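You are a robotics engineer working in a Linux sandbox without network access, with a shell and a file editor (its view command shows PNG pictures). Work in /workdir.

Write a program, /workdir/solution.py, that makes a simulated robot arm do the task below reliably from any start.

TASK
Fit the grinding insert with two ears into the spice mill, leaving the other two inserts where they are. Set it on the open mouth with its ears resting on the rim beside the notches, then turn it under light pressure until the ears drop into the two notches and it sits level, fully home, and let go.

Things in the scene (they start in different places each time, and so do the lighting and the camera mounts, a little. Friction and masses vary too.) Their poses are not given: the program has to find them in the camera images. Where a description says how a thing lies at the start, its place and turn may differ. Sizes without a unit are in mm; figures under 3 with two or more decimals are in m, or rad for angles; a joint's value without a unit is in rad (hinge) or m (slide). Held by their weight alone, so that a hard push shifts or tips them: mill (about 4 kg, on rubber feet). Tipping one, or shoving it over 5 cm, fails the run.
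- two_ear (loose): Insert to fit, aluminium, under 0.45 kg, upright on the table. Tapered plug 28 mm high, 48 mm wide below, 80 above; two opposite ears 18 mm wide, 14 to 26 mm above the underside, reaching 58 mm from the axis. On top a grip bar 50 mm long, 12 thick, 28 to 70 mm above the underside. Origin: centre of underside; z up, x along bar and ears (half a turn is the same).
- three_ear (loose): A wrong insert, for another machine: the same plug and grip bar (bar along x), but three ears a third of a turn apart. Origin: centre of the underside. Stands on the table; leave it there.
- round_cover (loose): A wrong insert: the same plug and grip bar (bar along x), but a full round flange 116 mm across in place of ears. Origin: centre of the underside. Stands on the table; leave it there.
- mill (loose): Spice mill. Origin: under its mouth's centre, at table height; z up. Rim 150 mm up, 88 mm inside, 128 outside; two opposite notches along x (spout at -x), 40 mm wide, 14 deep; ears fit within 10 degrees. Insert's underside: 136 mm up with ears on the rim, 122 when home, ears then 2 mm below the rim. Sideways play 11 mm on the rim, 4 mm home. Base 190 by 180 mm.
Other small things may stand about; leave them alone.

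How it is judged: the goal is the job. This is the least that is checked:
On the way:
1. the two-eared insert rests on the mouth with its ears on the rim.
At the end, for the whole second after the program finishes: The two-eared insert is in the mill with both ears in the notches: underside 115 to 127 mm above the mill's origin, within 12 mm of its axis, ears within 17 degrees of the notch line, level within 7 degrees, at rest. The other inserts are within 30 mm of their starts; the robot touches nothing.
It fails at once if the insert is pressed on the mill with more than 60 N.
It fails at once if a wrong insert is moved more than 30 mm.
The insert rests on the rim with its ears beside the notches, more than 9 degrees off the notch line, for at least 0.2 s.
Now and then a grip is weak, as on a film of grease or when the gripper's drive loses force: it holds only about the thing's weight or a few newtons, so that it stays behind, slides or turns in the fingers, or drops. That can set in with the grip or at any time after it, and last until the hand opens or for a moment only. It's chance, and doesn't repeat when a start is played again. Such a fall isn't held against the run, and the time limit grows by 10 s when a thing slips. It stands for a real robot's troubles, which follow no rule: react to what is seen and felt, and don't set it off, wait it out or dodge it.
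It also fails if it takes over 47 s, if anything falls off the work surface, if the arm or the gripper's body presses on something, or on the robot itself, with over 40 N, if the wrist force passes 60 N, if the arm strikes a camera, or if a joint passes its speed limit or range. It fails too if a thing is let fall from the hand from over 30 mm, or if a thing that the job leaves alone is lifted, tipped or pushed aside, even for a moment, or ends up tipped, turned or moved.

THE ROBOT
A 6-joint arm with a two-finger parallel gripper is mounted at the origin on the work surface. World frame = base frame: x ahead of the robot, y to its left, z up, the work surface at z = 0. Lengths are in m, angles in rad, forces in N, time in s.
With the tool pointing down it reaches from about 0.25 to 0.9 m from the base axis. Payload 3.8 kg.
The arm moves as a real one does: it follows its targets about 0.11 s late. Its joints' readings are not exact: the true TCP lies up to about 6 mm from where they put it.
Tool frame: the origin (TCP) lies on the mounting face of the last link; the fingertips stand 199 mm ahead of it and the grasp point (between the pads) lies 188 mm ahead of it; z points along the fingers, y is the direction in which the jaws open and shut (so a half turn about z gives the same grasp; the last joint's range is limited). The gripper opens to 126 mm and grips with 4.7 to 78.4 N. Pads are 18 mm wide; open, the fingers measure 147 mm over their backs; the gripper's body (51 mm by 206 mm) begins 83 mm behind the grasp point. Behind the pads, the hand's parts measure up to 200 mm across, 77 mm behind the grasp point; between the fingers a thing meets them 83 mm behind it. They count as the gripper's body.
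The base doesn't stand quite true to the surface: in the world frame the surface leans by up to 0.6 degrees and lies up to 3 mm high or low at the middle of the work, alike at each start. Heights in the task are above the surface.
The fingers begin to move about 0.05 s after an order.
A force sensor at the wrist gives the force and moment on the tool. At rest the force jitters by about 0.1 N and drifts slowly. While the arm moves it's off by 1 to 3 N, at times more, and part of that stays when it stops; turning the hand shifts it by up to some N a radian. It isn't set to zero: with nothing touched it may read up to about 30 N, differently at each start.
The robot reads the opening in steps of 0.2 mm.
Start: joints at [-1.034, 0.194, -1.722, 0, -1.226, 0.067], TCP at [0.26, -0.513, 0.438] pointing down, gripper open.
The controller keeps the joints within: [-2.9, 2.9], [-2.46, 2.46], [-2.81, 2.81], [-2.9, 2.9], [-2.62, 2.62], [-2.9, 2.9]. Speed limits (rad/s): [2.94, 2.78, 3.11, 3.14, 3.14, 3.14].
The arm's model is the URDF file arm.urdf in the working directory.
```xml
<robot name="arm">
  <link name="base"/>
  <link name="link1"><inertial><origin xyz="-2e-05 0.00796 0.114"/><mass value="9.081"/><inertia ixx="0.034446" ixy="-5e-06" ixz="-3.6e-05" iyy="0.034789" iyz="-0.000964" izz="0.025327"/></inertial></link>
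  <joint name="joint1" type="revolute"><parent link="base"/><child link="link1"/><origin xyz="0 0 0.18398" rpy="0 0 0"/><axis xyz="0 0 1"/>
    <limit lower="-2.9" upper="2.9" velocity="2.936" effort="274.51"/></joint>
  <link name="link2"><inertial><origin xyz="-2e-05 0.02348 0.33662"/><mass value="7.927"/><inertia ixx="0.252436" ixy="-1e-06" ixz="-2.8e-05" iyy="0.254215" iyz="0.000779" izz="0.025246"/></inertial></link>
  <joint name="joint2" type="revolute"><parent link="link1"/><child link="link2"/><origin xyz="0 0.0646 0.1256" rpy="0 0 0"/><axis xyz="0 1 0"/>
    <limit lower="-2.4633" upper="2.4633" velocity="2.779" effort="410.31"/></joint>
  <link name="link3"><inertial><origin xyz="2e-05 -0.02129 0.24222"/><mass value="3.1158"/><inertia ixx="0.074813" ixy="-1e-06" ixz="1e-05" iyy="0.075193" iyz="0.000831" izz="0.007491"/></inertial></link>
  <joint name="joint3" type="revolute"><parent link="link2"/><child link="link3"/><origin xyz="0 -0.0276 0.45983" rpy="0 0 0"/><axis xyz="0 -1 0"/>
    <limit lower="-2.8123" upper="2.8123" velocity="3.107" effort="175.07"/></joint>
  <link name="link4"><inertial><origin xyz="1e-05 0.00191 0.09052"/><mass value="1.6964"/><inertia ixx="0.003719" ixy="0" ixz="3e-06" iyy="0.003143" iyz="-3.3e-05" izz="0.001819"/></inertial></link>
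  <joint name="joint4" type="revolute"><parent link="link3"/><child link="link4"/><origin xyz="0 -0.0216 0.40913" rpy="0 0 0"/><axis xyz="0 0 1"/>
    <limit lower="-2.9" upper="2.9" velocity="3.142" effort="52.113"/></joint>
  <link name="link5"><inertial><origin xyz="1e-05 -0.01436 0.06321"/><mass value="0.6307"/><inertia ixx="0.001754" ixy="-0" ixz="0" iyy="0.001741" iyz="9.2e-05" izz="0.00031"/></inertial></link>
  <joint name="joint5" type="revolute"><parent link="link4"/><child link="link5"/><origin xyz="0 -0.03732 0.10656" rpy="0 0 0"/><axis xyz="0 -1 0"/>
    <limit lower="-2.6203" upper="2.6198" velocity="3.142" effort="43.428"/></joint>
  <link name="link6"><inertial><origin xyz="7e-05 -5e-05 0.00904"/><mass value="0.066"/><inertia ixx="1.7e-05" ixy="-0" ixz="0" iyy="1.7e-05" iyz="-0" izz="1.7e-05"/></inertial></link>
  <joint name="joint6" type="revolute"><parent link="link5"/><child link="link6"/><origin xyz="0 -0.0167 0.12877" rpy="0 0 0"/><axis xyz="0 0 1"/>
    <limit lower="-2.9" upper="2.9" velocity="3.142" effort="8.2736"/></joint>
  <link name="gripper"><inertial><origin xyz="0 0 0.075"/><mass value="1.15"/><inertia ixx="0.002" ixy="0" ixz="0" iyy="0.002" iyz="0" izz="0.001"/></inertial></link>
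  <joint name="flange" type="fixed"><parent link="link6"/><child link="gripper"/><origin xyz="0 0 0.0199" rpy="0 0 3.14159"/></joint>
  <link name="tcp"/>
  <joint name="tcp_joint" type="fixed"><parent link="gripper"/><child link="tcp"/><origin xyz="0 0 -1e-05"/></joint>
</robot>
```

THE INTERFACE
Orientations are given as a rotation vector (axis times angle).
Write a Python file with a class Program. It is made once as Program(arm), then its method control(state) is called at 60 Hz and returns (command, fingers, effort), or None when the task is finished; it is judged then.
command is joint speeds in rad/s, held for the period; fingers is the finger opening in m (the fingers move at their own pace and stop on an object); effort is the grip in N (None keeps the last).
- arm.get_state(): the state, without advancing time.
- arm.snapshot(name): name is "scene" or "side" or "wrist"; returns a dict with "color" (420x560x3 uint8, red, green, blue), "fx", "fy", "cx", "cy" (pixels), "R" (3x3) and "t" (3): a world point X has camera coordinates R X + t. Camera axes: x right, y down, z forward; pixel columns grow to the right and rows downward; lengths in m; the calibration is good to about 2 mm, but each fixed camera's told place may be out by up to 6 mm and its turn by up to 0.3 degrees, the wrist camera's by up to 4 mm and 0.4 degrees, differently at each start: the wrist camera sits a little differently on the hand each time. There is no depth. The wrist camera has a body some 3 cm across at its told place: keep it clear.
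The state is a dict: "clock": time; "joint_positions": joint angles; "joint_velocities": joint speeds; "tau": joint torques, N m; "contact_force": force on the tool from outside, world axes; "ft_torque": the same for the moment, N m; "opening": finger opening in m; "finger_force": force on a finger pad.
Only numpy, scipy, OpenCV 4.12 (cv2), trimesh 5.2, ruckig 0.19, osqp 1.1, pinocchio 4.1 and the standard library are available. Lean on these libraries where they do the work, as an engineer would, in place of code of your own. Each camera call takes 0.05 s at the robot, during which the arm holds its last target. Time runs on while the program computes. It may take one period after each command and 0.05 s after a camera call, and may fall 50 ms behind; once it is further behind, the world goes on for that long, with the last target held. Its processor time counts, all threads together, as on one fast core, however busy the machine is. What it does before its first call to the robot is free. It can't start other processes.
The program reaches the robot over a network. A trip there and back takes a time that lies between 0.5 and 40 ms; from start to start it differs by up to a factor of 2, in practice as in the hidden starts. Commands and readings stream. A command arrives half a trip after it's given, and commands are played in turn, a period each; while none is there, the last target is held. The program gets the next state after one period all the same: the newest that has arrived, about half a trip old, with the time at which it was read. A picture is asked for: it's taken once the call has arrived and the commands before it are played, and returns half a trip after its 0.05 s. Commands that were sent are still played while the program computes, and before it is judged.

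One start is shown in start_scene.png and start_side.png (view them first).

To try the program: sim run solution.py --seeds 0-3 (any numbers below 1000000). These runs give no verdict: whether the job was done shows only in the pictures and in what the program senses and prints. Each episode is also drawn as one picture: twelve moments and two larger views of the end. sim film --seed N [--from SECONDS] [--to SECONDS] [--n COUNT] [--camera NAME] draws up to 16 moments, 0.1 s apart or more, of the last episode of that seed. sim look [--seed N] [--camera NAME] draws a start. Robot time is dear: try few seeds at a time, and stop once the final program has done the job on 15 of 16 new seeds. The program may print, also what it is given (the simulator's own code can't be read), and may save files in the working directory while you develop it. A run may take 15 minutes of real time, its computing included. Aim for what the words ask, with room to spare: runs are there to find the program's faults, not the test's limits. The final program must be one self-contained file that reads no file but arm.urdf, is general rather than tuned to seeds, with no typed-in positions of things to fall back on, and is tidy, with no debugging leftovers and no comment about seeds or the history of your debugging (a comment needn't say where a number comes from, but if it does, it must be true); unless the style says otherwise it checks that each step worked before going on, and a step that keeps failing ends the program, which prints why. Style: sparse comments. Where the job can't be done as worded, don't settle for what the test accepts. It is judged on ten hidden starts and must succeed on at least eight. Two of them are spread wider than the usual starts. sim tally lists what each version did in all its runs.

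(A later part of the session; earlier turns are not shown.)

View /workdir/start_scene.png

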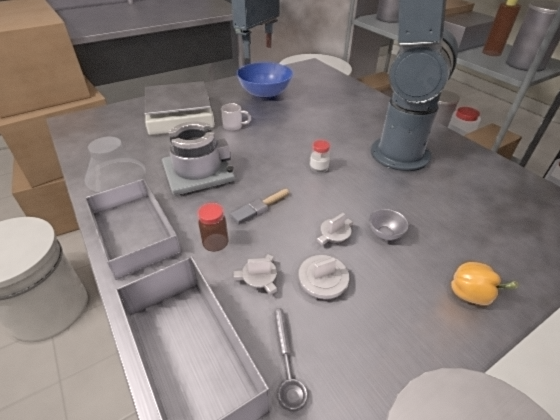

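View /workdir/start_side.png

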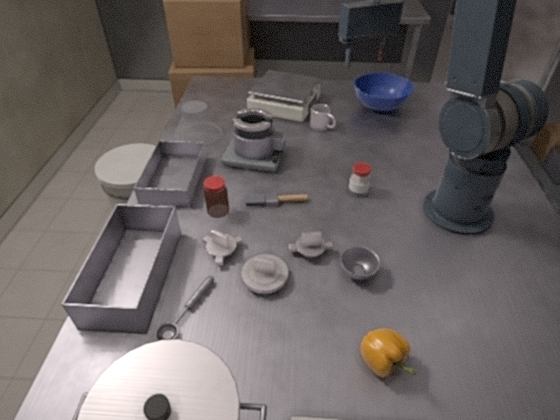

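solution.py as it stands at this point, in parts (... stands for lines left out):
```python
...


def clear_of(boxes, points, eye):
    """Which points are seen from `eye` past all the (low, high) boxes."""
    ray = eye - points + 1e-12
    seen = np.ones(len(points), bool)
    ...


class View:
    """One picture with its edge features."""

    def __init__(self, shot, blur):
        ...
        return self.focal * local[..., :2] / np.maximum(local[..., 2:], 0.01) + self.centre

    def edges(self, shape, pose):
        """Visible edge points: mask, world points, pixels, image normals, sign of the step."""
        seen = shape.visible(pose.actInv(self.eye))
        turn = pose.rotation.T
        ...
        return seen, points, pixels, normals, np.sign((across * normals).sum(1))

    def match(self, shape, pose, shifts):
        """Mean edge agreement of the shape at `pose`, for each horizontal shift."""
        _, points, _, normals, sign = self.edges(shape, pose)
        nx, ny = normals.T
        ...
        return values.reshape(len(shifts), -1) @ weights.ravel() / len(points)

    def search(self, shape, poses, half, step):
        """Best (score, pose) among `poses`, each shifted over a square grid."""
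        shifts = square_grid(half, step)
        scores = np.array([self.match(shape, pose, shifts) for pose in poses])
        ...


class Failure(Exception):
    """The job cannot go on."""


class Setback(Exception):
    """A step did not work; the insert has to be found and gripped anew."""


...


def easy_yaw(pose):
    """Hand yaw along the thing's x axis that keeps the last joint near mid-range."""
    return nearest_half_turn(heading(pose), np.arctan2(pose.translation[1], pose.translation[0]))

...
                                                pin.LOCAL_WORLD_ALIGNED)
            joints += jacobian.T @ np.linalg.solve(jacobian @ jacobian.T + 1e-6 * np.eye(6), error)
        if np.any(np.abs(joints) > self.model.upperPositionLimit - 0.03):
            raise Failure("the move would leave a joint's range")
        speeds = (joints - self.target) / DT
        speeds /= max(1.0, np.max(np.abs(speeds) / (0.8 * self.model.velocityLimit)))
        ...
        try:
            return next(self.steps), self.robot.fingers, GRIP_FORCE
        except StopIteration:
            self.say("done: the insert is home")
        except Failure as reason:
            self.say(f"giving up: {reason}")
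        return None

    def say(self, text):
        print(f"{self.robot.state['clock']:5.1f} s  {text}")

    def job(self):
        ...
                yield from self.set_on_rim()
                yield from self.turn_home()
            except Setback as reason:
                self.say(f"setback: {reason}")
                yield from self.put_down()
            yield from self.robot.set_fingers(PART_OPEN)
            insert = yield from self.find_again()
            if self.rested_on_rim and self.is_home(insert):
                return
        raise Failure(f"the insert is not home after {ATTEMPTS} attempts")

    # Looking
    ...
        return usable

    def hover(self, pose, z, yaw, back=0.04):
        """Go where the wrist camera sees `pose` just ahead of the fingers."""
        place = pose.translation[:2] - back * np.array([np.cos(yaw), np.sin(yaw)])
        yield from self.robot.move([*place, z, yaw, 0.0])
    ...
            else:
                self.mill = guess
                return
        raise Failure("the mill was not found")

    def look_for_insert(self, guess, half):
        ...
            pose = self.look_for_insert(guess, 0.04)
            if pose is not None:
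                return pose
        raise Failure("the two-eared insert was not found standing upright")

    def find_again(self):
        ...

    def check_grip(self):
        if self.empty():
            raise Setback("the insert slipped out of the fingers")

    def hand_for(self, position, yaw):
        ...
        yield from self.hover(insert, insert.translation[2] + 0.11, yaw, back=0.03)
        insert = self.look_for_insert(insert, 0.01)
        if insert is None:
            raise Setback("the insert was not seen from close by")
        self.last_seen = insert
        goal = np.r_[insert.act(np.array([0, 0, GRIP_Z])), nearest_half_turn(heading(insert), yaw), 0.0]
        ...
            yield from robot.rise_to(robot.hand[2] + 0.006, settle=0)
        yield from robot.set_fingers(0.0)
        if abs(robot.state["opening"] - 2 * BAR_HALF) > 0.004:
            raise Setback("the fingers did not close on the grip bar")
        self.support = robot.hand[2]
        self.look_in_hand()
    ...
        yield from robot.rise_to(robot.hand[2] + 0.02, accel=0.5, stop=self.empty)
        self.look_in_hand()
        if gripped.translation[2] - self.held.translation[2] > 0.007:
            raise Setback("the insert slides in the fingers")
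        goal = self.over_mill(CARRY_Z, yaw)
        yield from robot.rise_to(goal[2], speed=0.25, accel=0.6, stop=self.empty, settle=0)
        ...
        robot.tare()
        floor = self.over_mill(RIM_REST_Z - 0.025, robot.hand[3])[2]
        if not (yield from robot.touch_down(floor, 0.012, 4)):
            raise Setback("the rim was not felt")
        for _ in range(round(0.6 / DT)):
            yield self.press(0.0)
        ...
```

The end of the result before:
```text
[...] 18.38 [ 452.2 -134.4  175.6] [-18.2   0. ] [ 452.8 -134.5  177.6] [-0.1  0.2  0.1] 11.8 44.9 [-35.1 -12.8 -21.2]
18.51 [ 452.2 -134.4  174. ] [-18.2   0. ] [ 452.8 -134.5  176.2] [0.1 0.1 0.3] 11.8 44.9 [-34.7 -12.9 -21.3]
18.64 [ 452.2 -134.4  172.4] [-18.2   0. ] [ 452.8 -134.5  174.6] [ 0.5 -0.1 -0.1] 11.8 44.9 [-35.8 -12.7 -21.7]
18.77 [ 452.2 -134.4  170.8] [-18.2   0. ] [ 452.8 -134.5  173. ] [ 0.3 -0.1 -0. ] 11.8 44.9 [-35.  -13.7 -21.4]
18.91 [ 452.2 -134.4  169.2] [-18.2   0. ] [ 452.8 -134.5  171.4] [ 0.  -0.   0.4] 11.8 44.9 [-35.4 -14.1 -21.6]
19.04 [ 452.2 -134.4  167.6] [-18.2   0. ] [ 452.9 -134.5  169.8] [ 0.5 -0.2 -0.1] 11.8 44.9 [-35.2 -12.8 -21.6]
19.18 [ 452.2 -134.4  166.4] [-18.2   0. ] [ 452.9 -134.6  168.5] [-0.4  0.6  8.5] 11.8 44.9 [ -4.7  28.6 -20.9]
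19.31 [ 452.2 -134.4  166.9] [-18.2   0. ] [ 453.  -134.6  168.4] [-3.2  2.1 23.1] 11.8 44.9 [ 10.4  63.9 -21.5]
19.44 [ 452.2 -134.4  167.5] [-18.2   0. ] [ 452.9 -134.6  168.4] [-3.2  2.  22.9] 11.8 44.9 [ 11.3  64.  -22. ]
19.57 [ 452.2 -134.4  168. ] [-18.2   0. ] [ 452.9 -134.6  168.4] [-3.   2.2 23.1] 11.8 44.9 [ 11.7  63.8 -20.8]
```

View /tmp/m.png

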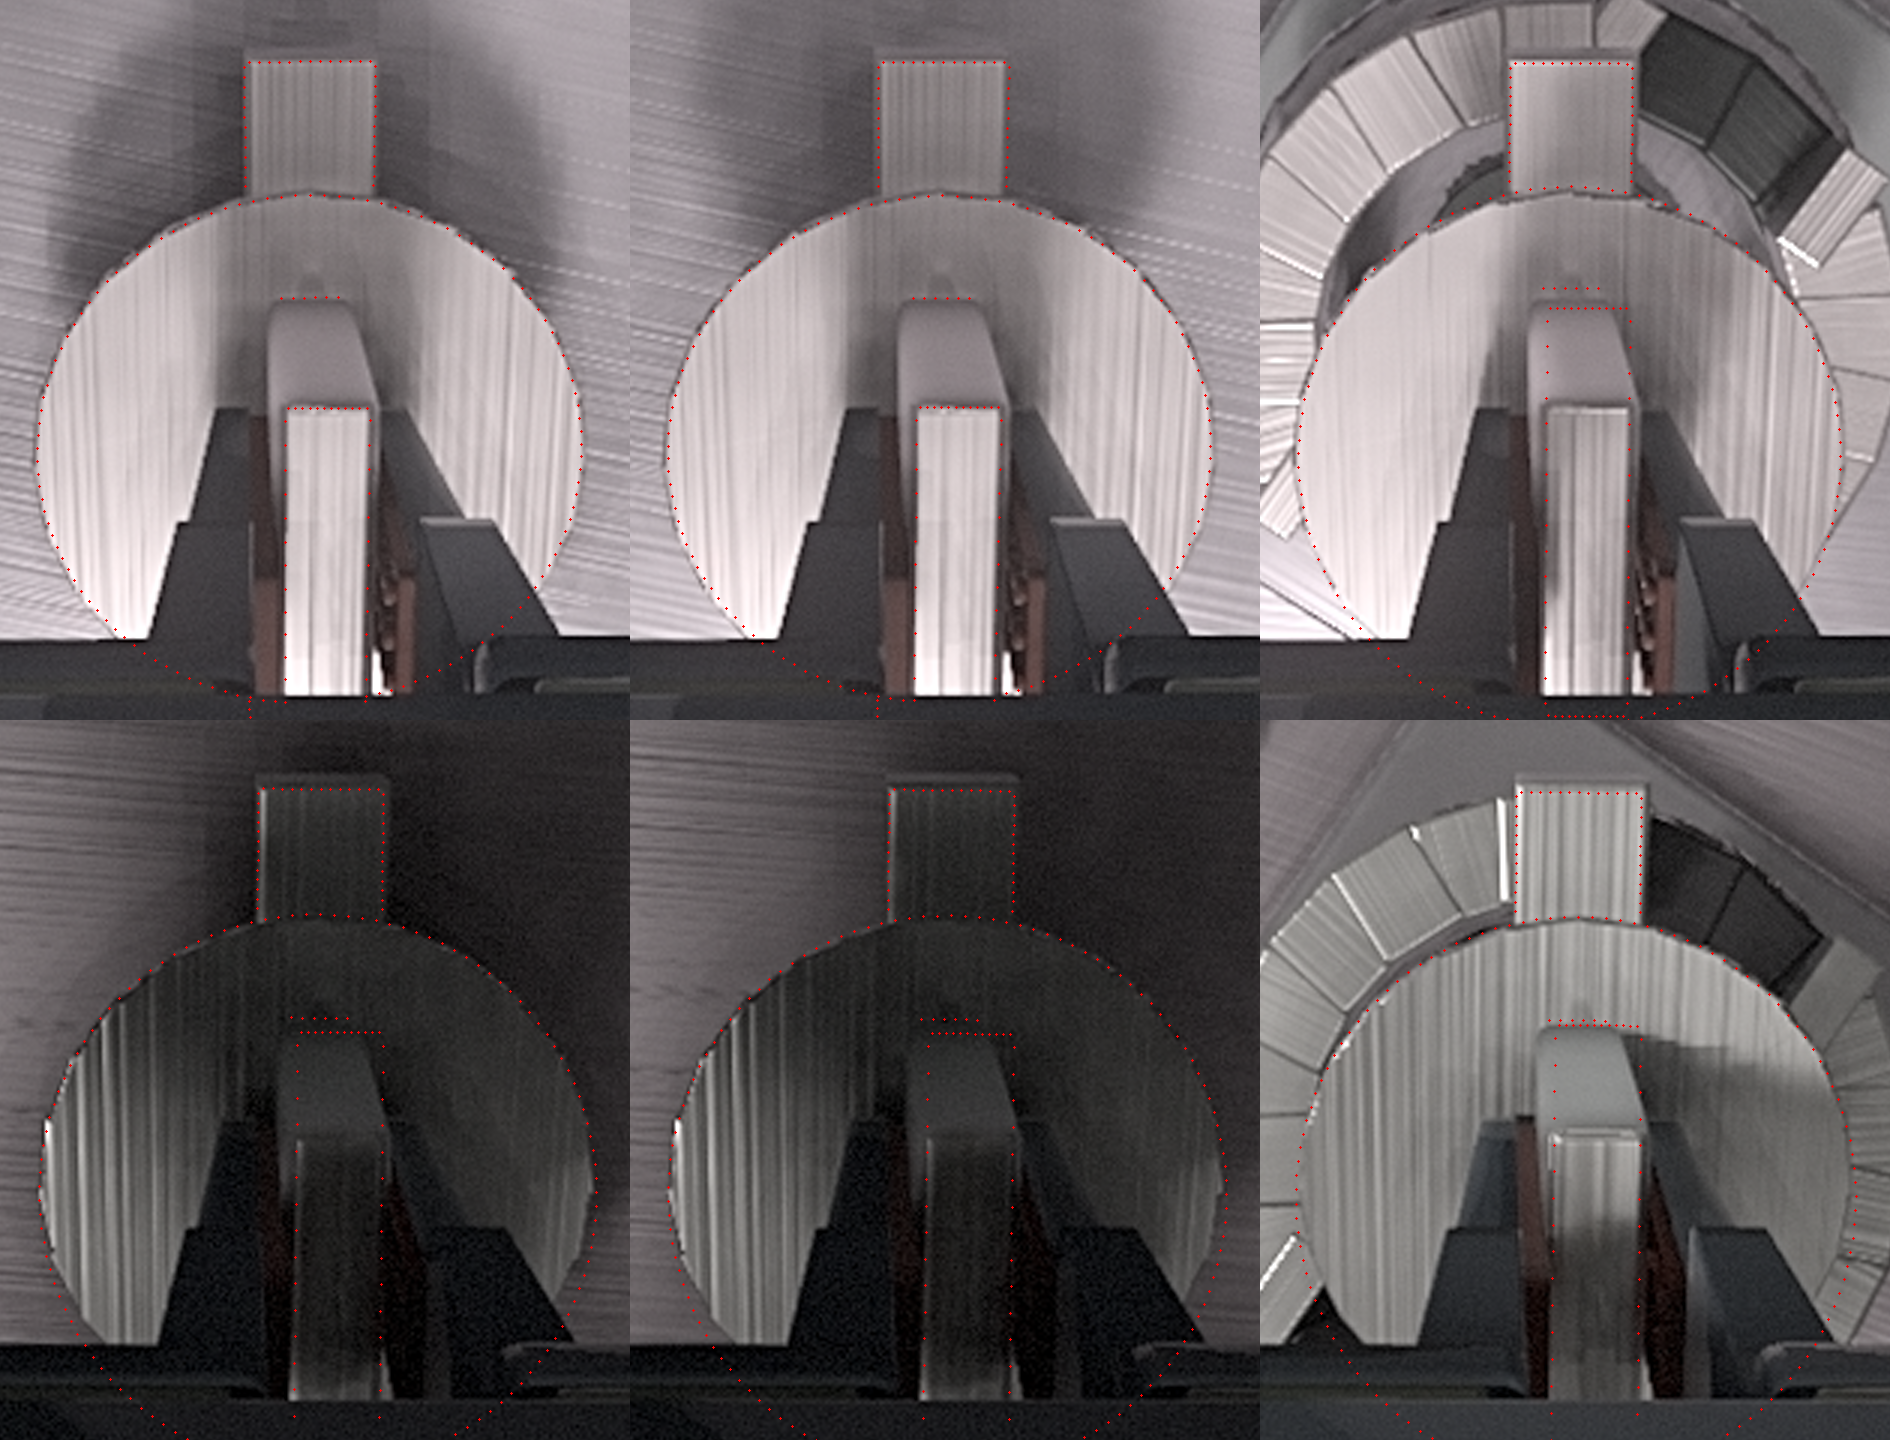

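```bash
cd /workdir; cat > solution.py <<'E'
"""Fit the two-eared grinding insert into the spice mill.

The fixed cameras give rough places, the wrist camera confirms and measures each thing by
fitting its edges, and the wrist force guides the set-down and the turn.
"""
from collections import deque

import cv2
import numpy as np
import pinocchio as pin
import ruckig
from scipy.ndimage import maximum_filter

cv2.setNumThreads(1)

PLUG_R, PLUG_H, PLUG_BEVEL = 0.040, 0.028, 0.0002
EAR_REACH, EAR_HALF, EAR_TOP = 0.058, 0.009, 0.026
BAR_HALF_LENGTH, BAR_HALF, BAR_TOP, BAR_BEVEL = 0.025, 0.006, 0.070, 0.0012
RIM_IN, RIM_OUT, RIM_Z = 0.044, 0.064, 0.150
NOTCH_HALF, NOTCH_Z = 0.020, 0.136
RIM_REST_Z, HOME_Z = 0.136, 0.122

DT = 1 / 60
NEAR, FAR = 0.25, 0.90
TCP_TO_HAND = pin.SE3(np.diag([1.0, -1.0, -1.0]), np.array([0.0, 0.0, 0.188]))
BODY_HALF = np.array([0.026, 0.103])
WIDE_OPEN, PART_OPEN = 0.126, 0.045

GRIP_FORCE, FULL_GRIP = 45.0, 78.0
GRIP_Z = 0.046
MAX_SLIDE = 0.035  # any further and the bar has left the fingers
CARRY_Z = RIM_Z + MAX_SLIDE + 0.008
TRAVEL_Z = 0.25
START_OFFSET, TURN_RATE = np.radians(35), 0.35
TOUCH_FORCE, TOUCH_SPEED, APPROACH_SPEED = 3.5, 0.007, 0.018
PRESS_FORCE, PRESS_GAIN = 8.0, 0.0003
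ATTEMPTS = 4

# Pose priors for the edge fit: x, y, z, roll, pitch, yaw.
LEVEL_SPREAD = (0.01, 0.01, 0.01, 0.003, 0.003, 0.1)
LOOSE_SPREAD = (0.01, 0.01, 0.01, 0.05, 0.05, 0.1)
HELD_SPREAD = (0.01, 0.005, 0.01, 0.002, 0.002, 0.01)


class Failure(Exception):
    """The job cannot go on."""


class Setback(Exception):
    """A step did not work; the insert has to be found and gripped anew."""


def rot_z(angle):
    return pin.rpy.rpyToMatrix(0.0, 0.0, angle)


def upright(position, yaw=0.0):
    return pin.SE3(rot_z(yaw), np.array(position, float))


def heading(pose):
    return np.arctan2(pose.rotation[1, 0], pose.rotation[0, 0])


def tilt(pose):
    return np.arccos(np.clip(pose.rotation[2, 2], -1, 1))


def nearest_half_turn(yaw, reference):
    return reference + (yaw - reference + np.pi / 2) % np.pi - np.pi / 2


def easy_yaw(pose):
    """Hand yaw along the thing's x axis that keeps the last joint near mid-range."""
    return nearest_half_turn(heading(pose), np.arctan2(pose.translation[1], pose.translation[0]))


def half_turn_of_poses(position, degrees):
    return [upright(position, yaw) for yaw in np.radians(np.arange(0, 180, degrees))]


def square_grid(half, step):
    axis = np.arange(-round(half / step), round(half / step) + 1) * step
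    return np.stack(np.meshgrid(axis, axis, indexing="ij"), -1).reshape(-1, 2)


def clear_of(boxes, points, eye):
    """Which points are seen from `eye` past all the (low, high) boxes."""
    ray = eye - points + 1e-12
    seen = np.ones(len(points), bool)
    for low, high in boxes:
        a, b = (low - points) / ray, (high - points) / ray
        seen &= np.maximum(np.minimum(a, b).max(1), 0) > np.maximum(a, b).min(1)
    return seen


class Shape:
    """Sampled edges of a thing, and the boxes and flat rings of it that can hide them."""

    def __init__(self):
        self.points, self.tangents, self.bright = (np.zeros((0, 3)) for _ in range(3))
        self.parts = np.zeros(0, str)
        self.boxes, self.rings = [], []

    def add(self, part, points, tangents, bright):
        """`bright` points to the brighter side of the edge, or is zero if that is unknown."""
        self.points = np.vstack([self.points, points])
        self.tangents = np.vstack([self.tangents, np.broadcast_to(tangents, points.shape)])
        self.bright = np.vstack([self.bright, np.broadcast_to(bright, points.shape)])
        self.parts = np.append(self.parts, [part] * len(points))

    def line(self, part, a, b, spacing, bright=0.0):
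        length = np.linalg.norm(b - a)
        count = max(2, round(length / spacing))
        self.add(part, a + np.outer((np.arange(count) + 0.5) / count, b - a), (b - a) / length, bright)

    def circle(self, part, radius, z, spacing, gap=0.0, bright_out=0, bright_up=0):
        angle = np.linspace(0, 2 * np.pi, round(2 * np.pi * radius / spacing), endpoint=False)
        angle = angle[radius * np.abs(np.sin(angle)) >= gap]
        out = np.c_[np.cos(angle), np.sin(angle), 0 * angle]
        up = np.array([0, 0, 1.0])
        self.add(part, radius * out + z * up, np.cross(up, out), bright_out * out + bright_up * up)

    def visible(self, eye):
        ray = eye - self.points
        start = self.points + 0.001 * ray / np.linalg.norm(ray, axis=1, keepdims=True)
        seen = clear_of(self.boxes, start, eye)
        for inner, outer, z in self.rings:
            along = (z - start[:, 2]) / (ray[:, 2] + 1e-12)
            radius = np.linalg.norm(start[:, :2] + along[:, None] * ray[:, :2], axis=1)
            seen &= ~((along > 0) & (radius >= inner) & (radius < outer))
        return seen


def insert_shape(spacing, ears=2, bar=True, flange=False):
    shape = Shape()
    shape.circle("plug", PLUG_R - PLUG_BEVEL, PLUG_H, spacing)
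    shape.rings.append((0, PLUG_R - PLUG_BEVEL, PLUG_H))
    if flange:
        shape.circle("flange", EAR_REACH, EAR_TOP, spacing)
    for k in range(ears):
        corners = np.array([[PLUG_R, -EAR_HALF, EAR_TOP], [EAR_REACH, -EAR_HALF, EAR_TOP],
                            [EAR_REACH, EAR_HALF, EAR_TOP], [PLUG_R, EAR_HALF, EAR_TOP]])
        corners = corners @ rot_z(2 * np.pi * k / ears).T
        for a, b in zip(corners, corners[1:]):
            shape.line(f"ear{k}", a, b, 0.7 * spacing)
    if bar:
        top = np.array([BAR_HALF_LENGTH - BAR_BEVEL, BAR_HALF - BAR_BEVEL, BAR_TOP])
        for side in (-1, 1):
            shape.line("bar", top * [-1, side, 1], top * [1, side, 1], 1.5 * spacing)
            shape.line("bar", top * [side, -1, 1], top * [side, 1, 1], 0.7 * spacing)
        shape.boxes.append((top * [-1, -1, 0], top))
    return shape


def mill_shape(spacing, notches=True, oblique=False):
    shape = Shape()
    gap = NOTCH_HALF if notches else 0.0
    shape.circle("inner", RIM_IN, RIM_Z, spacing, gap, bright_out=1)
    shape.circle("outer", RIM_OUT, RIM_Z, 1.5 * spacing, gap)
    if oblique:
        for radius in (RIM_IN, RIM_OUT):
            shape.circle("band", radius, NOTCH_Z, spacing, gap, bright_up=1)
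        shape.rings += [(RIM_IN, RIM_OUT, RIM_Z), (RIM_IN, RIM_OUT, NOTCH_Z)]
    if notches:
        a, b = (np.array([np.sqrt(r ** 2 - NOTCH_HALF ** 2), NOTCH_HALF, RIM_Z]) for r in (RIM_IN, RIM_OUT))
        for sx, sy in ((1, 1), (1, -1), (-1, 1), (-1, -1)):
            shape.line("notch", a * [sx, sy, 1], b * [sx, sy, 1], 0.6 * spacing, (0, sy, 0))
    return shape


class View:
    """One picture with its edge features."""

    def __init__(self, shot, blur):
        self.to_camera = pin.SE3(np.array(shot["R"], float), np.array(shot["t"], float))
        self.eye = self.to_camera.inverse().translation.copy()
        self.focal = np.array([shot["fx"], shot["fy"]])
        self.centre = np.array([shot["cx"], shot["cy"]])
        self.size = np.array(shot["color"].shape[1::-1])
        self.image = np.log(shot["color"].astype(np.float32) + 20)
        gx, gy = self.gradient(blur)
        xx, yy, xy = (cv2.GaussianBlur((a * b).mean(2), (0, 0), 0.6 * blur)
                      for a, b in ((gx, gx), (gy, gy), (gx, gy)))
        energy = xx + yy + 3 * np.median((xx + yy)[::4, ::4]) + 1e-9
        signed = np.sqrt(energy + (0.04 / blur) ** 2)
        # Edge direction without its sign (doubled angle), then with it.
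        self.features = np.dstack([(xx - yy) / energy, 2 * xy / energy,
                                   gx.mean(2) / signed, gy.mean(2) / signed]).astype(np.float32)
        self.fine_gradient = self.gradient(0.8)

    def gradient(self, blur):
        smooth = cv2.GaussianBlur(self.image, (0, 0), blur)
        return cv2.Sobel(smooth, -1, 1, 0, scale=0.125), cv2.Sobel(smooth, -1, 0, 1, scale=0.125)

    def project(self, points):
        local = points @ self.to_camera.rotation.T + self.to_camera.translation
        return self.focal * local[:, :2] / np.maximum(local[:, 2:], 0.01) + self.centre

    def edges(self, shape, pose):
        """Visible edge points: mask, world points, pixels, image normals, sign of the step."""
        seen = shape.visible(pose.actInv(self.eye))
        turn = pose.rotation.T
        points = shape.points[seen] @ turn + pose.translation
        pixels = self.project(points)
        along = self.project(points + 1e-3 * shape.tangents[seen] @ turn) - pixels
        normals = along[:, ::-1] * [1, -1] / (np.linalg.norm(along, axis=1, keepdims=True) + 1e-9)
        across = self.project(points + 1e-3 * shape.bright[seen] @ turn) - pixels
        return seen, points, pixels, normals, np.sign((across * normals).sum(1))

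    def match(self, shape, pose, shifts):
        """Mean edge agreement of the shape at `pose`, for each horizontal shift."""
        _, points, _, normals, sign = self.edges(shape, pose)
        nx, ny = normals.T
        weights = np.c_[(nx * nx - ny * ny) * (sign == 0), 2 * nx * ny * (sign == 0),
                        nx * sign, ny * sign].astype(np.float32)
        weights[:, :2] -= weights[:, :2].mean(0)  # plain stripes must not score
        turn = self.to_camera.rotation
        base = (points @ turn.T + self.to_camera.translation).astype(np.float32)
        moved = (shifts @ turn[:, :2].T).astype(np.float32)
        depth = np.maximum(moved[:, None, 2] + base[:, 2], np.float32(0.01))
        u, v = ((moved[:, None, k] + base[:, k]) / depth * float(self.focal[k]) + float(self.centre[k])
                for k in (0, 1))
        values = cv2.remap(self.features, u, v, cv2.INTER_LINEAR)
        return values.reshape(len(shifts), -1) @ weights.ravel() / len(points)

    def search(self, shape, poses, half, step):
        """Best (score, pose) among `poses`, each shifted over a square grid."""
        shifts = square_grid(half, step)
        scores = np.array([self.match(shape, pose, shifts) for pose in poses])
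        i, j = np.unravel_index(scores.argmax(), scores.shape)
        return float(scores[i, j]), upright([*shifts[j], 0]) * poses[i]

    def nearest_edges(self, pixels, normals, sign, reach):
        """Distance along each normal to the likeliest picture edge, and that edge's strength."""
        steps = np.arange(-reach - 0.5, reach + 0.6, 0.5)
        probes = (pixels[:, None] + steps[:, None] * normals[:, None]).astype(np.float32)
        gx, gy = (cv2.remap(g, probes, None, cv2.INTER_LINEAR) for g in self.fine_gradient)
        nx, ny = normals.T[:, :, None, None]
        across, along = gx * nx + gy * ny, gy * nx - gx * ny
        strength = np.where(sign[:, None] == 0, np.sqrt((across ** 2).mean(2)), sign[:, None] * across.mean(2))
        strength -= 0.7 * np.sqrt((along ** 2).mean(2))
        middle = strength[:, 1:-1]
        peaks = (middle >= strength[:, :-2]) & (middle > strength[:, 2:]) & (middle > 0.006)
        merit = peaks * np.sqrt(np.abs(middle)) * np.exp(-0.5 * (steps[1:-1] / reach) ** 2)
        k = merit.argmax(1) + 1
        a, b, c = (strength[np.arange(len(k)), k + d] for d in (-1, 0, 1))
        return steps[k] + 0.25 * np.clip((a - c) / np.minimum(a - 2 * b + c, -1e-9), -1, 1), b * peaks.any(1)

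    def fit(self, shape, pose, spread, usable):
        """Fitted pose and, for each part, the share of its usable edge that was found."""
        offset, spread = np.zeros(6), np.array(spread)
        for reach in (7, 5, 4, 3, 2, 2):
            seen, points, pixels, normals, sign = self.edges(shape, pose)
            error, strength = self.nearest_edges(pixels, normals, sign, reach)
            counted = usable(points)
            weight = counted * np.sqrt(np.clip(strength / 0.03, 0, 1) / (1 + (error / (0.4 * reach)) ** 2))
            local = shape.points[seen]
            motions = [*np.eye(3), *(np.cross(axis, local) for axis in np.eye(3))]
            jacobian = np.array([((self.project(points + 1e-5 * m @ pose.rotation.T) - pixels)
                                  * normals).sum(1) / 1e-5 for m in motions]).T
            change = np.linalg.lstsq(np.vstack([jacobian * weight[:, None], np.diag(1 / spread)]),
                                     np.r_[error * weight, -offset / spread], rcond=None)[0]
            offset += change
            pose = pose * pin.SE3(pin.exp3(change[3:]), change[:3])
        good, parts = ((strength > 0) & (np.abs(error) < 1.5))[counted], shape.parts[seen][counted]
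        return pose, {str(part): good[parts == part].mean() for part in set(parts)}


def scan_table(views, shape, count):
    """Likeliest places of a round shape on the table ahead of the arm."""
    step, side = 0.004, 41
    shifts = square_grid(step * (side // 2), step)
    tile = step * side
    xs, ys = np.arange(NEAR + tile / 2, FAR, tile), np.arange(tile / 2 - FAR, FAR, tile)
    total = 0
    for view in views:
        scores = np.block([[view.match(shape, upright([x, y, 0]), shifts).reshape(side, side)
                            for y in ys] for x in xs])
        total = total + cv2.GaussianBlur(maximum_filter(scores, 5), (0, 0), 1)
    cells = np.argwhere(total == maximum_filter(total, 15))
    cells = cells[np.argsort(-total[tuple(cells.T)])]
    places = (cells - side // 2) * step + [xs[0], ys[0]]
    return places[np.linalg.norm(places, axis=1) < FAR][:count]


def rank_places(views, shape, places):
    """Poses of the shape near each place, best first. The cameras may disagree a little."""
    ranked = []
    shifts = square_grid(0.0125, 0.0025)
    for place in places:
        poses = half_turn_of_poses([*place, 0], 10)
        scores = np.array([[view.match(shape, pose, shifts) for pose in poses] for view in views])
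        best = scores.max(2).mean(0)
        i = best.argmax()
        shift = shifts[scores[:, i].argmax(1)].mean(0)
        ranked.append((best[i], upright([*shift, 0]) * poses[i]))
    return [pose for _, pose in sorted(ranked, key=lambda entry: -entry[0])]


def mill_guesses(views):
    places = scan_table(views, mill_shape(0.014, notches=False, oblique=True), 4)
    return rank_places(views, mill_shape(0.007, oblique=True), places)[:2]


def insert_guesses(views):
    places = scan_table(views, insert_shape(0.009, ears=0, bar=False), 30)
    return rank_places(views, insert_shape(0.006), places)[:5]


class Robot:
    """Motion and sensing. The hand points down; `hand` is its target (x, y, z, yaw) at the
    grasp point. Motions are generators that yield joint speeds."""

    def __init__(self, state):
        self.model = pin.buildModelFromUrdf("arm.urdf")
        self.data = self.model.createData()
        self.tcp = self.model.getFrameId("tcp")
        self.forces = deque(maxlen=3)
        self.fingers, self.holding, self.sagged = WIDE_OPEN, False, False
        self.sense(state)
        self.tare()
        self.joints = np.array(state["joint_positions"], float)
        frame = self.frame()
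        self.hand = np.r_[frame.translation, heading(frame)]

    def sense(self, state):
        self.state = state
        self.forces.append(np.array(state["contact_force"]))
        self.sagged = self.holding and (self.sagged or state["finger_force"] < 0.75 * GRIP_FORCE)

    def effort(self):
        return FULL_GRIP if self.sagged else GRIP_FORCE

    def empty(self):
        return self.state["opening"] < BAR_HALF

    def tare(self):
        self.bias = np.mean(self.forces, 0)

    def force(self):
        return np.mean(self.forces, 0) - self.bias

    def tcp_pose(self, joints):
        pin.framesForwardKinematics(self.model, self.data, np.array(joints))
        return self.data.oMf[self.tcp].copy()

    def frame(self):
        """Measured frame of the grasp point, z up."""
        return self.tcp_pose(self.state["joint_positions"]) * TCP_TO_HAND

    def step(self, hand):
        goal = upright(hand[:3], hand[3]) * TCP_TO_HAND.inverse()
        joints = self.joints.copy()
        for _ in range(2):
            pose = self.tcp_pose(joints)
            error = np.r_[goal.translation - pose.translation, pin.log3(goal.rotation @ pose.rotation.T)]
            jacobian = pin.computeFrameJacobian(self.model, self.data, joints, self.tcp, pin.LOCAL_WORLD_ALIGNED)
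            joints += jacobian.T @ np.linalg.solve(jacobian @ jacobian.T + 1e-6 * np.eye(6), error)
        if np.any(np.abs(joints) > self.model.upperPositionLimit - 0.03):
            raise Failure("the move would leave a joint's range")
        speeds = (joints - self.joints) / DT
        speeds /= max(1.0, np.max(np.abs(speeds) / (0.8 * self.model.velocityLimit)))
        self.joints += speeds * DT
        self.hand = np.array(hand)
        return speeds

    def wait(self, seconds):
        for _ in range(round(seconds / DT)):
            yield np.zeros(6)

    def move(self, goal, speed=0.5, accel=1.5, stop=None, settle=0.3):
        """Straight move that brakes if `stop()` comes true on the way."""
        planner, plan, out = ruckig.Ruckig(4, DT), ruckig.InputParameter(4), ruckig.OutputParameter(4)
        plan.current_position, plan.target_position = list(self.hand), list(goal)
        plan.max_velocity = [speed] * 3 + [1.2]
        plan.max_acceleration = [accel] * 3 + [5.0]
        plan.max_jerk = [8 * a for a in plan.max_acceleration]
        plan.synchronization = ruckig.Synchronization.Phase
        result = ruckig.Result.Working
        while result == ruckig.Result.Working:
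            if stop is not None and stop():
                plan.control_interface = ruckig.ControlInterface.Velocity
            result = planner.update(plan, out)
            out.pass_to_input(plan)
            yield self.step(out.new_position)
        yield from self.wait(settle)

    def move_z(self, z, **options):
        yield from self.move([*self.hand[:2], z, self.hand[3]], **options)

    def rise_to(self, z):
        if self.hand[2] < z:
            yield from self.move_z(z, settle=0)

    def touch_down(self, floor, speed, force=TOUCH_FORCE):
        """Lower until an upward force is felt (True), or `floor` is reached or the load is lost."""
        while self.force()[2] < force:
            if self.hand[2] <= floor or self.empty():
                return False
            yield self.step(self.hand - [0, 0, speed * DT, 0])
        return True

    def press(self, turn):
        """One step of light downward pressure that gives way sideways and turns by `turn`."""
        force = self.force()
        sink = TOUCH_SPEED if force[2] < TOUCH_FORCE else PRESS_GAIN * (PRESS_FORCE - force[2])
        sideways = np.clip(PRESS_GAIN * (force[:2] - np.clip(force[:2], -4, 4)), -0.005, 0.005)
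        return self.step(self.hand + [*(sideways * DT), -sink * DT, turn])

    def set_fingers(self, opening):
        self.fingers, self.holding = opening, False
        recent = deque(maxlen=6)
        yield from self.wait(0.15)
        for _ in range(round(2.0 / DT)):
            recent.append(self.state["opening"])
            if len(recent) == recent.maxlen and np.ptp(recent) < 0.0005:
                break
            yield np.zeros(6)

    def plain_sight(self, view):
        """Test for world points that are in the wrist picture and not hidden by the hand."""
        frame, gap = self.frame(), self.state["opening"] / 2
        boxes = [([-0.03, -0.11, 0.075], [0.03, 0.11, 0.15])]
        for side in (-1, 1):
            for half, thick, bottom in ((0.012, 0.013, -0.014), (0.016, 0.028, 0.03)):
                low, high = sorted([side * (gap - 0.003), side * (gap + thick)])
                boxes.append(([-half, low, bottom], [half, high, 0.08]))

        def usable(points):
            pixels = view.project(points)
            local = (points - frame.translation) @ frame.rotation
            return np.all((pixels > 3) & (pixels < view.size - 4), 1) & clear_of(boxes, local, frame.actInv(view.eye))
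        return usable


class Program:
    def __init__(self, arm):
        self.rough_mill, self.fine_mill = mill_shape(0.006), mill_shape(0.002)
        self.rough_insert, self.fine_insert = insert_shape(0.004), insert_shape(0.002)
        self.wrong_inserts = insert_shape(0.002, ears=3), insert_shape(0.002, ears=0, flange=True)
        self.arm = arm
        self.robot = Robot(arm.get_state())
        self.mill = None
        self.insert = None  # where the insert is believed to be, or to land if it falls
        self.held = None  # its origin in the hand's frame
        self.rested_on_rim = False
        self.steps = self.job()

    def control(self, state):
        self.robot.sense(state)
        try:
            return next(self.steps), self.robot.fingers, self.robot.effort()
        except StopIteration:
            self.say("done: the insert is home")
        except Failure as reason:
            self.say(f"giving up: {reason}")
        return None

    def say(self, text):
        print(f"{self.robot.state['clock']:5.1f} s  {text}")

    def job(self):
        views = self.fixed_views()
        guesses = insert_guesses(views)
        yield from self.find_mill(mill_guesses(views))
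        yield from self.find_insert(guesses)
        for _ in range(ATTEMPTS):
            try:
                yield from self.grip()
                yield from self.lift()
                yield from self.carry()
                yield from self.set_on_rim()
                yield from self.turn_home()
            except Setback as reason:
                self.say(f"setback: {reason}")
                yield from self.put_down()
            yield from self.robot.set_fingers(PART_OPEN)
            yield from self.find_again()
            if self.rested_on_rim and self.is_home():
                return
        raise Failure(f"the insert is not home after {ATTEMPTS} attempts")

    def fixed_views(self):
        return [View(self.arm.snapshot(name), 0.9) for name in ("scene", "side")]

    def wrist_view(self):
        return View(self.arm.snapshot("wrist"), 1.6)

    def hover(self, pose, z, yaw, back=0.04):
        """Go where the wrist camera sees `pose` just ahead of the fingers."""
        place = pose.translation[:2] - back * np.array([np.cos(yaw), np.sin(yaw)])
        yield from self.robot.move([*place, z, yaw])

    def find_mill(self, guesses):
        for pose in guesses:
            for z, half in ((0.28, 0.045), (0.24, 0.012)):
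                yield from self.hover(pose, z, easy_yaw(pose))
                view = self.wrist_view()
                score, pose = view.search(self.rough_mill, half_turn_of_poses(pose.translation, 6), half, 0.002)
                pose, support = view.fit(self.fine_mill, pose, LEVEL_SPREAD, self.robot.plain_sight(view))
                if score < 0.42 or min(support.get("inner", 0), support.get("notch", 0)) < 0.6:
                    break
            else:
                self.mill = pose
                return
        raise Failure("the mill was not found")

    def spot_insert(self, guess, half):
        """Look for the two-eared insert within `half` of `guess`, and note its pose if it is there."""
        view = self.wrist_view()
        score, pose = view.search(self.rough_insert, half_turn_of_poses(guess.translation, 6), half, 0.002)
        spread = LOOSE_SPREAD if self.on_mill(pose) else LEVEL_SPREAD
        pose, support = view.fit(self.fine_insert, pose, spread, self.robot.plain_sight(view))
        both_ways = [pose, pose * upright([0, 0, 0], np.pi)]
        right, *wrong = (view.search(shape, both_ways, 0.001, 0.001)[0]
                         for shape in (self.fine_insert, *self.wrong_inserts))
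        found = right > max(0.45, *wrong) and support.get("plug", 0) > 0.75
        if found:
            self.insert = pose
        return found

    def find_insert(self, guesses):
        for guess in guesses:
            yield from self.robot.rise_to(TRAVEL_Z)
            yield from self.hover(guess, TRAVEL_Z, easy_yaw(guess))
            if self.spot_insert(guess, 0.04):
                return
        raise Failure("the two-eared insert was not found standing upright")

    def find_again(self):
        robot, guess = self.robot, self.insert
        z = guess.translation[2] + 0.13
        yield from robot.rise_to(z - 0.04)
        yield from self.hover(guess, max(z, robot.hand[2]), robot.hand[3])
        if not self.spot_insert(guess, 0.06):
            yield from self.find_insert(insert_guesses(self.fixed_views()))

    def look_in_hand(self):
        """Measure where the insert hangs between the fingers."""
        self.check_grip()
        view, frame = self.wrist_view(), self.robot.frame()
        poses = [frame * upright([0, 0, -GRIP_Z - slide]) for slide in np.arange(-0.012, MAX_SLIDE, 0.002)]
        _, pose = view.search(self.rough_insert, poses, 0.01, 0.001)
        pose, support = view.fit(self.fine_insert, pose, HELD_SPREAD, self.robot.plain_sight(view))
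        if support.get("plug", 0) < 0.55:
            raise Setback("the insert is not seen hanging level in the hand")
        self.held = frame.actInv(pose.translation)
        return pose

    def check_grip(self):
        if self.robot.empty():
            raise Setback("the insert slipped out of the fingers")

    def on_mill(self, pose):
        return np.linalg.norm(pose.translation[:2] - self.mill.translation[:2]) < 0.03

    def sits_at(self, pose, z):
        x, y, height = self.mill.actInv(pose.translation)
        return np.hypot(x, y) < 0.010 and abs(height - z) < 0.007

    def is_home(self):
        relative = self.mill.inverse() * self.insert
        return (self.sits_at(self.insert, HOME_Z) and tilt(relative) < np.radians(5)
                and abs(nearest_half_turn(heading(relative), 0)) < np.radians(13))

    def over_mill(self, z, yaw):
        """Hand target that puts the held insert on the mill's axis, its underside at `z`."""
        return np.r_[self.mill.act(np.array([0, 0, z])) - rot_z(yaw) @ self.held, yaw]

    def grip(self):
        robot = self.robot
        robot.fingers = PART_OPEN
        yaw = easy_yaw(self.insert)
        if self.on_mill(self.insert):
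            yaw = nearest_half_turn(yaw, easy_yaw(self.mill))
        else:
            gap = np.maximum(np.abs(self.insert.actInv(self.mill.translation)[:2]) - BODY_HALF, 0)
            if np.linalg.norm(gap) < RIM_OUT + 0.01:
                raise Failure("the insert stands too close to the mill for the hand to reach it")
        yield from self.hover(self.insert, self.insert.translation[2] + 0.11, yaw, back=0.035)
        if not self.spot_insert(self.insert, 0.01):
            raise Setback("the insert was not seen from close by")
        goal = np.r_[self.insert.act(np.array([0, 0, GRIP_Z])), nearest_half_turn(heading(self.insert), yaw)]
        robot.tare()
        yield from robot.move(goal + [0, 0, 0.05, 0], settle=0)
        yield from robot.move(goal + [0, 0, 0.008, 0], 0.08, stop=lambda: robot.force()[2] > 8, settle=0)
        if (yield from robot.touch_down(goal[2], APPROACH_SPEED, 6)):
            yield from robot.rise_to(robot.hand[2] + 0.006)
        yield from robot.set_fingers(0.0)
        if abs(robot.state["opening"] - 2 * BAR_HALF) > 0.004:
            raise Setback("the fingers did not close on the grip bar")
        robot.holding = True

    def lift(self):
        robot = self.robot
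        yield from robot.move_z(robot.hand[2] + 0.02, accel=0.5, stop=lambda: robot.sagged)
        self.look_in_hand()
        if self.held[2] < -GRIP_Z - 0.008:
            raise Setback("the insert slides in the fingers")
        yield from robot.move_z(self.over_mill(CARRY_Z, 0.0)[2], speed=0.25, accel=0.6,
                                stop=lambda: robot.sagged, settle=0)
        if robot.sagged:
            raise Setback("the grip has weakened")

    def carry(self):
        robot = self.robot
        yaw = easy_yaw(self.mill)
        yaw += np.copysign(START_OFFSET, robot.hand[3] - yaw)
        yield from robot.move(self.over_mill(CARRY_Z, yaw), 0.35, 1.0, stop=robot.empty)
        below = upright([*robot.hand[:2], 0])
        self.insert = self.mill * upright([0, 0, RIM_REST_Z]) if self.on_mill(below) else below
        self.look_in_hand()

    def set_on_rim(self):
        robot = self.robot
        rest = self.over_mill(RIM_REST_Z, robot.hand[3])
        robot.tare()
        yield from robot.move([*rest[:2], min(rest[2] + MAX_SLIDE, robot.hand[2]), rest[3]], 0.1, 0.6, settle=0)
        yield from robot.touch_down(rest[2] + 0.006, APPROACH_SPEED)
        touched = yield from robot.touch_down(rest[2] - 0.02, TOUCH_SPEED)
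        self.check_grip()
        if not touched:
            raise Setback("the rim was not felt")
        for _ in range(round(0.5 / DT)):
            yield robot.press(0.0)
        if not self.sits_at(self.look_in_hand(), RIM_REST_Z):
            raise Setback("the insert does not rest on the rim")
        self.rested_on_rim = True

    def turn_home(self):
        robot = self.robot
        notch_line = nearest_half_turn(heading(self.mill), robot.hand[3])
        rim_z = robot.frame().translation[2]
        self.insert = self.mill * upright([0, 0, HOME_Z])
        pressed = 0.0
        for _ in range(round(7 / DT)):
            self.check_grip()
            left = notch_line - robot.hand[3]
            yield robot.press(np.clip(left, -TURN_RATE * DT, TURN_RATE * DT))
            pressed = pressed + DT if abs(left) < 1e-3 and robot.force()[2] > TOUCH_FORCE else 0.0
            if pressed > 0.4:
                break
        if rim_z - robot.frame().translation[2] < 0.6 * (RIM_REST_Z - HOME_Z):
            raise Setback("the ears were not felt to drop into the notches")

    def put_down(self):
        """Lower whatever is still in the hand onto what is below it."""
        robot = self.robot
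        if not robot.holding or robot.empty():
            return
        support = self.insert.translation[2] + GRIP_Z
        if robot.hand[2] > support + MAX_SLIDE and robot.force()[2] < TOUCH_FORCE:
            yield from robot.move_z(support + MAX_SLIDE, speed=0.25, stop=robot.empty, settle=0.15)
        yield from robot.touch_down(support - 0.002, APPROACH_SPEED)
E
cat > dev/offline.py <<'E'
import pickle,sys,time,glob
sys.path.insert(0,'.')
from solution import *
import solution
np.set_printoptions(precision=1,suppress=True)
class Arm:
    def get_state(s): return s.c['state']
    def snapshot(s,n): return s.c
sc=[];_s=View.search
def S(v,*a):
    r=_s(v,*a);sc.append(round(r[0],2));return r
View.search=S
for f in sorted(glob.glob('data/run_*')):
    shots,log,dbg=pickle.load(open(f,'rb'))
    a=Arm();a.c=shots[0];P=Program(a)
    P.mill=pin.SE3([H for n,k,H in dbg if n=='mill'][-1])
    V=[View(c,.9) for c in shots[:2]];G=insert_guesses(V);M=mill_guesses(V)
    first=[i for i,d in enumerate(dbg) if d[0]=='held'][0];T=dbg[first-1][2][:2,3]
    e=[np.linalg.norm(g.translation[:2]-T) for g in G]
    print(f,'rank',np.argmin(e),round(min(e)*1e3),'mill err',(M[0].translation-P.mill.translation)*1e3)
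    o=''
    for n,k,H in dbg:
        a.c=shots[k];P.robot.sense(a.c['state']);sc.clear()
        if n=='held':
            try: P.look_in_hand();o+=f' H{P.held*1e3}'
            except Setback as x: o+=str(x)
        if n=='insert': o+=f' {P.spot_insert(upright(H[:3,3]),.02)}{sc[1:]}'.replace('True','T')
    print('   ',o)
# wrong inserts and clutter in the survey pictures
for f in sorted(glob.glob('data/sv*')):
    d=pickle.load(open(f,'rb'))[0];V=[View(c,.9) for c in d[:2]];o=''
    a.c=dict(d[4]);a.c['state']=dict(shots[0]['state'],joint_positions=d[4]['q'],opening=d[4]['opening']);P.robot.sense(a.c['state'])
    for p in scan_table([View(d[4],1.6)],insert_shape(.005,ears=0,bar=False),5):
        sc.clear();o+=f' {P.spot_insert(upright([*p,0]),.02)}{sc[1:]}'
    print(o)
E
export OMP_NUM_THREADS=1 OPENBLAS_NUM_THREADS=1; python3 dev/offline.py
python3 - <<'E'
import pickle,numpy as np
d=pickle.load(open('/workdir/data/probe.pkl','rb'))
def ray(c,u,v): return -c['R'].T@c['t'],c['R'].T@np.array([(u-c['cx'])/c['fx'],(v-c['cy'])/c['fy'],1])
for a,b in (((168,460),(222,380)),((516,168),(728,287))):
    o1,r1=ray(d['scene'],160+a[0]/4,90+a[1]/4);o2,r2=ray(d['side'],160+b[0]/4,90+b[1]/4)
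    t=np.linalg.lstsq(np.c_[r1,-r2],o2-o1,rcond=None)[0];print('jar top',o1+t[0]*r1)
E
```

```text
data/run_4470980284.pkl rank 0 6 mill err [ 7.8 18.6 -2.2]
     T[0.69, 0.51, 0.5] T[0.72, 0.53, 0.41] H[ -1.6   2.6 -46.7] H[ -1.7   2.5 -47.2] H[ -1.1   2.5 -46.9] T[0.83, 0.57, 0.32]
data/run_4472502641.pkl rank 0 7 mill err [-4.7 15.  -3.7]
     T[0.73, 0.53, 0.5] T[0.73, 0.54, 0.4] H[ -1.5  -1.4 -47.5] H[ -1.8  -1.3 -48.3] H[ -1.5  -1.3 -47.5] T[0.81, 0.55, 0.31]
data/run_4596431509.pkl rank 0 12 mill err [ 8.2 28.7 -1.7]
     T[0.77, 0.52, 0.55] T[0.78, 0.54, 0.42] H[ -0.8  -1.1 -46. ] H[ -1.1  -1.  -46.9] H[ -1.   -0.4 -45.1] T[0.8, 0.53, 0.3]
data/run_4596573649.pkl rank 0 7 mill err [-2.4 13.1 -0.3]
     T[0.76, 0.53, 0.49] T[0.75, 0.52, 0.39] H[ -1.   -1.2 -45. ] H[ -1.2  -1.3 -45.8] H[ -1.7  -1.  -47.2] T[0.79, 0.56, 0.39]
data/run_4596645164.pkl rank 0 9 mill err [-4.  16.1 -0.6]
     T[0.76, 0.54, 0.53] T[0.75, 0.56, 0.43] T[0.75, 0.55, 0.45] T[0.73, 0.56, 0.42] H[ -1.1  -0.3 -46.9] H[ -1.3  -0.3 -47.5] H[ -1.3  -0.3 -47.8] T[0.81, 0.55, 0.31]
data/run_4596753550.pkl rank 0 7 mill err [ 2.3  9.9 -4.2]
     T[0.75, 0.52, 0.54] T[0.8, 0.57, 0.44] H[ -0.9  -0.4 -47.3] H[ -0.9  -0.4 -47.6] H[  0.2  -0.1 -42.5] T[0.83, 0.56, 0.31]
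data/run_4621212789.pkl rank 1 6 mill err [ 0.7 11.2 -5.7]
     T[0.73, 0.52, 0.55] T[0.76, 0.55, 0.43] H[ -0.9  -1.1 -46.9] H[ -0.7  -1.2 -50.8] H[ -0.3  -1.7 -47.4] T[0.8, 0.56, 0.3]
data/run_4621788989.pkl rank 1 8 mill err [ 0.7 11.5 -2.6]
     False[0.63, 0.82, 0.59] T[0.76, 0.54, 0.53] T[0.81, 0.59, 0.45] H[ -1.    0.6 -46.8] H[ -1.1   0.6 -47.7] H[ -0.5   1.  -46.7] T[0.8, 0.53, 0.29]
data/run_4623893194.pkl rank 0 3 mill err [ 1.1  4.3 -3.5]
     T[0.77, 0.51, 0.55] T[0.81, 0.55, 0.44] H[  0.3   0.8 -47.4] H[  0.    1.  -66.4] T[0.8, 0.53, 0.44] T[0.82, 0.56, 0.45] H[  0.2   0.9 -47.3] H[ -0.1   0.9 -48.3] H[ -0.2   0.8 -49.1] T[0.79, 0.52, 0.25]
data/run_4624332529.pkl rank 0 17 mill err [ 0.4 29.1 -3.6]
     T[0.73, 0.5, 0.56] T[0.79, 0.56, 0.46] H[ -0.5  -1.8 -45.4] H[ -0.6  -1.8 -45.7] H[ -0.6  -1.5 -44.7] T[0.82, 0.57, 0.3]
 True[0.69, 0.52, 0.44] False[0.5, 0.7, 0.45] False[0.32, 0.23, 0.33] False[0.22, 0.16, 0.25] False[0.32, 0.26, 0.53]
 True[0.66, 0.47, 0.47] False[0.33, 0.29, 0.69] False[0.29, 0.19, 0.23] False[0.36, 0.32, 0.27] False[0.25, 0.19, 0.13]
 True[0.67, 0.48, 0.53] False[0.37, 0.31, 0.44] False[0.27, 0.23, 0.22] False[0.35, 0.28, 0.68] False[0.35, 0.28, 0.68]
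 True[0.74, 0.51, 0.54] False[0.53, 0.74, 0.51] False[0.33, 0.26, 0.54] False[0.35, 0.3, 0.68] False[0.25, 0.19, 0.13]
 True[0.69, 0.49, 0.45] False[0.53, 0.68, 0.43] False[0.33, 0.27, 0.4] False[0.26, 0.21, 0.59] False[0.22, 0.15, 0.18]
 True[0.75, 0.53, 0.53] False[0.32, 0.2, 0.36] False[0.35, 0.42, 0.28] False[0.35, 0.3, 0.72] False[0.24, 0.23, 0.13]
jar top [0.70534241 0.03600579 0.10431234]
jar top [ 0.34821242 -0.13114532  0.09368765]
```

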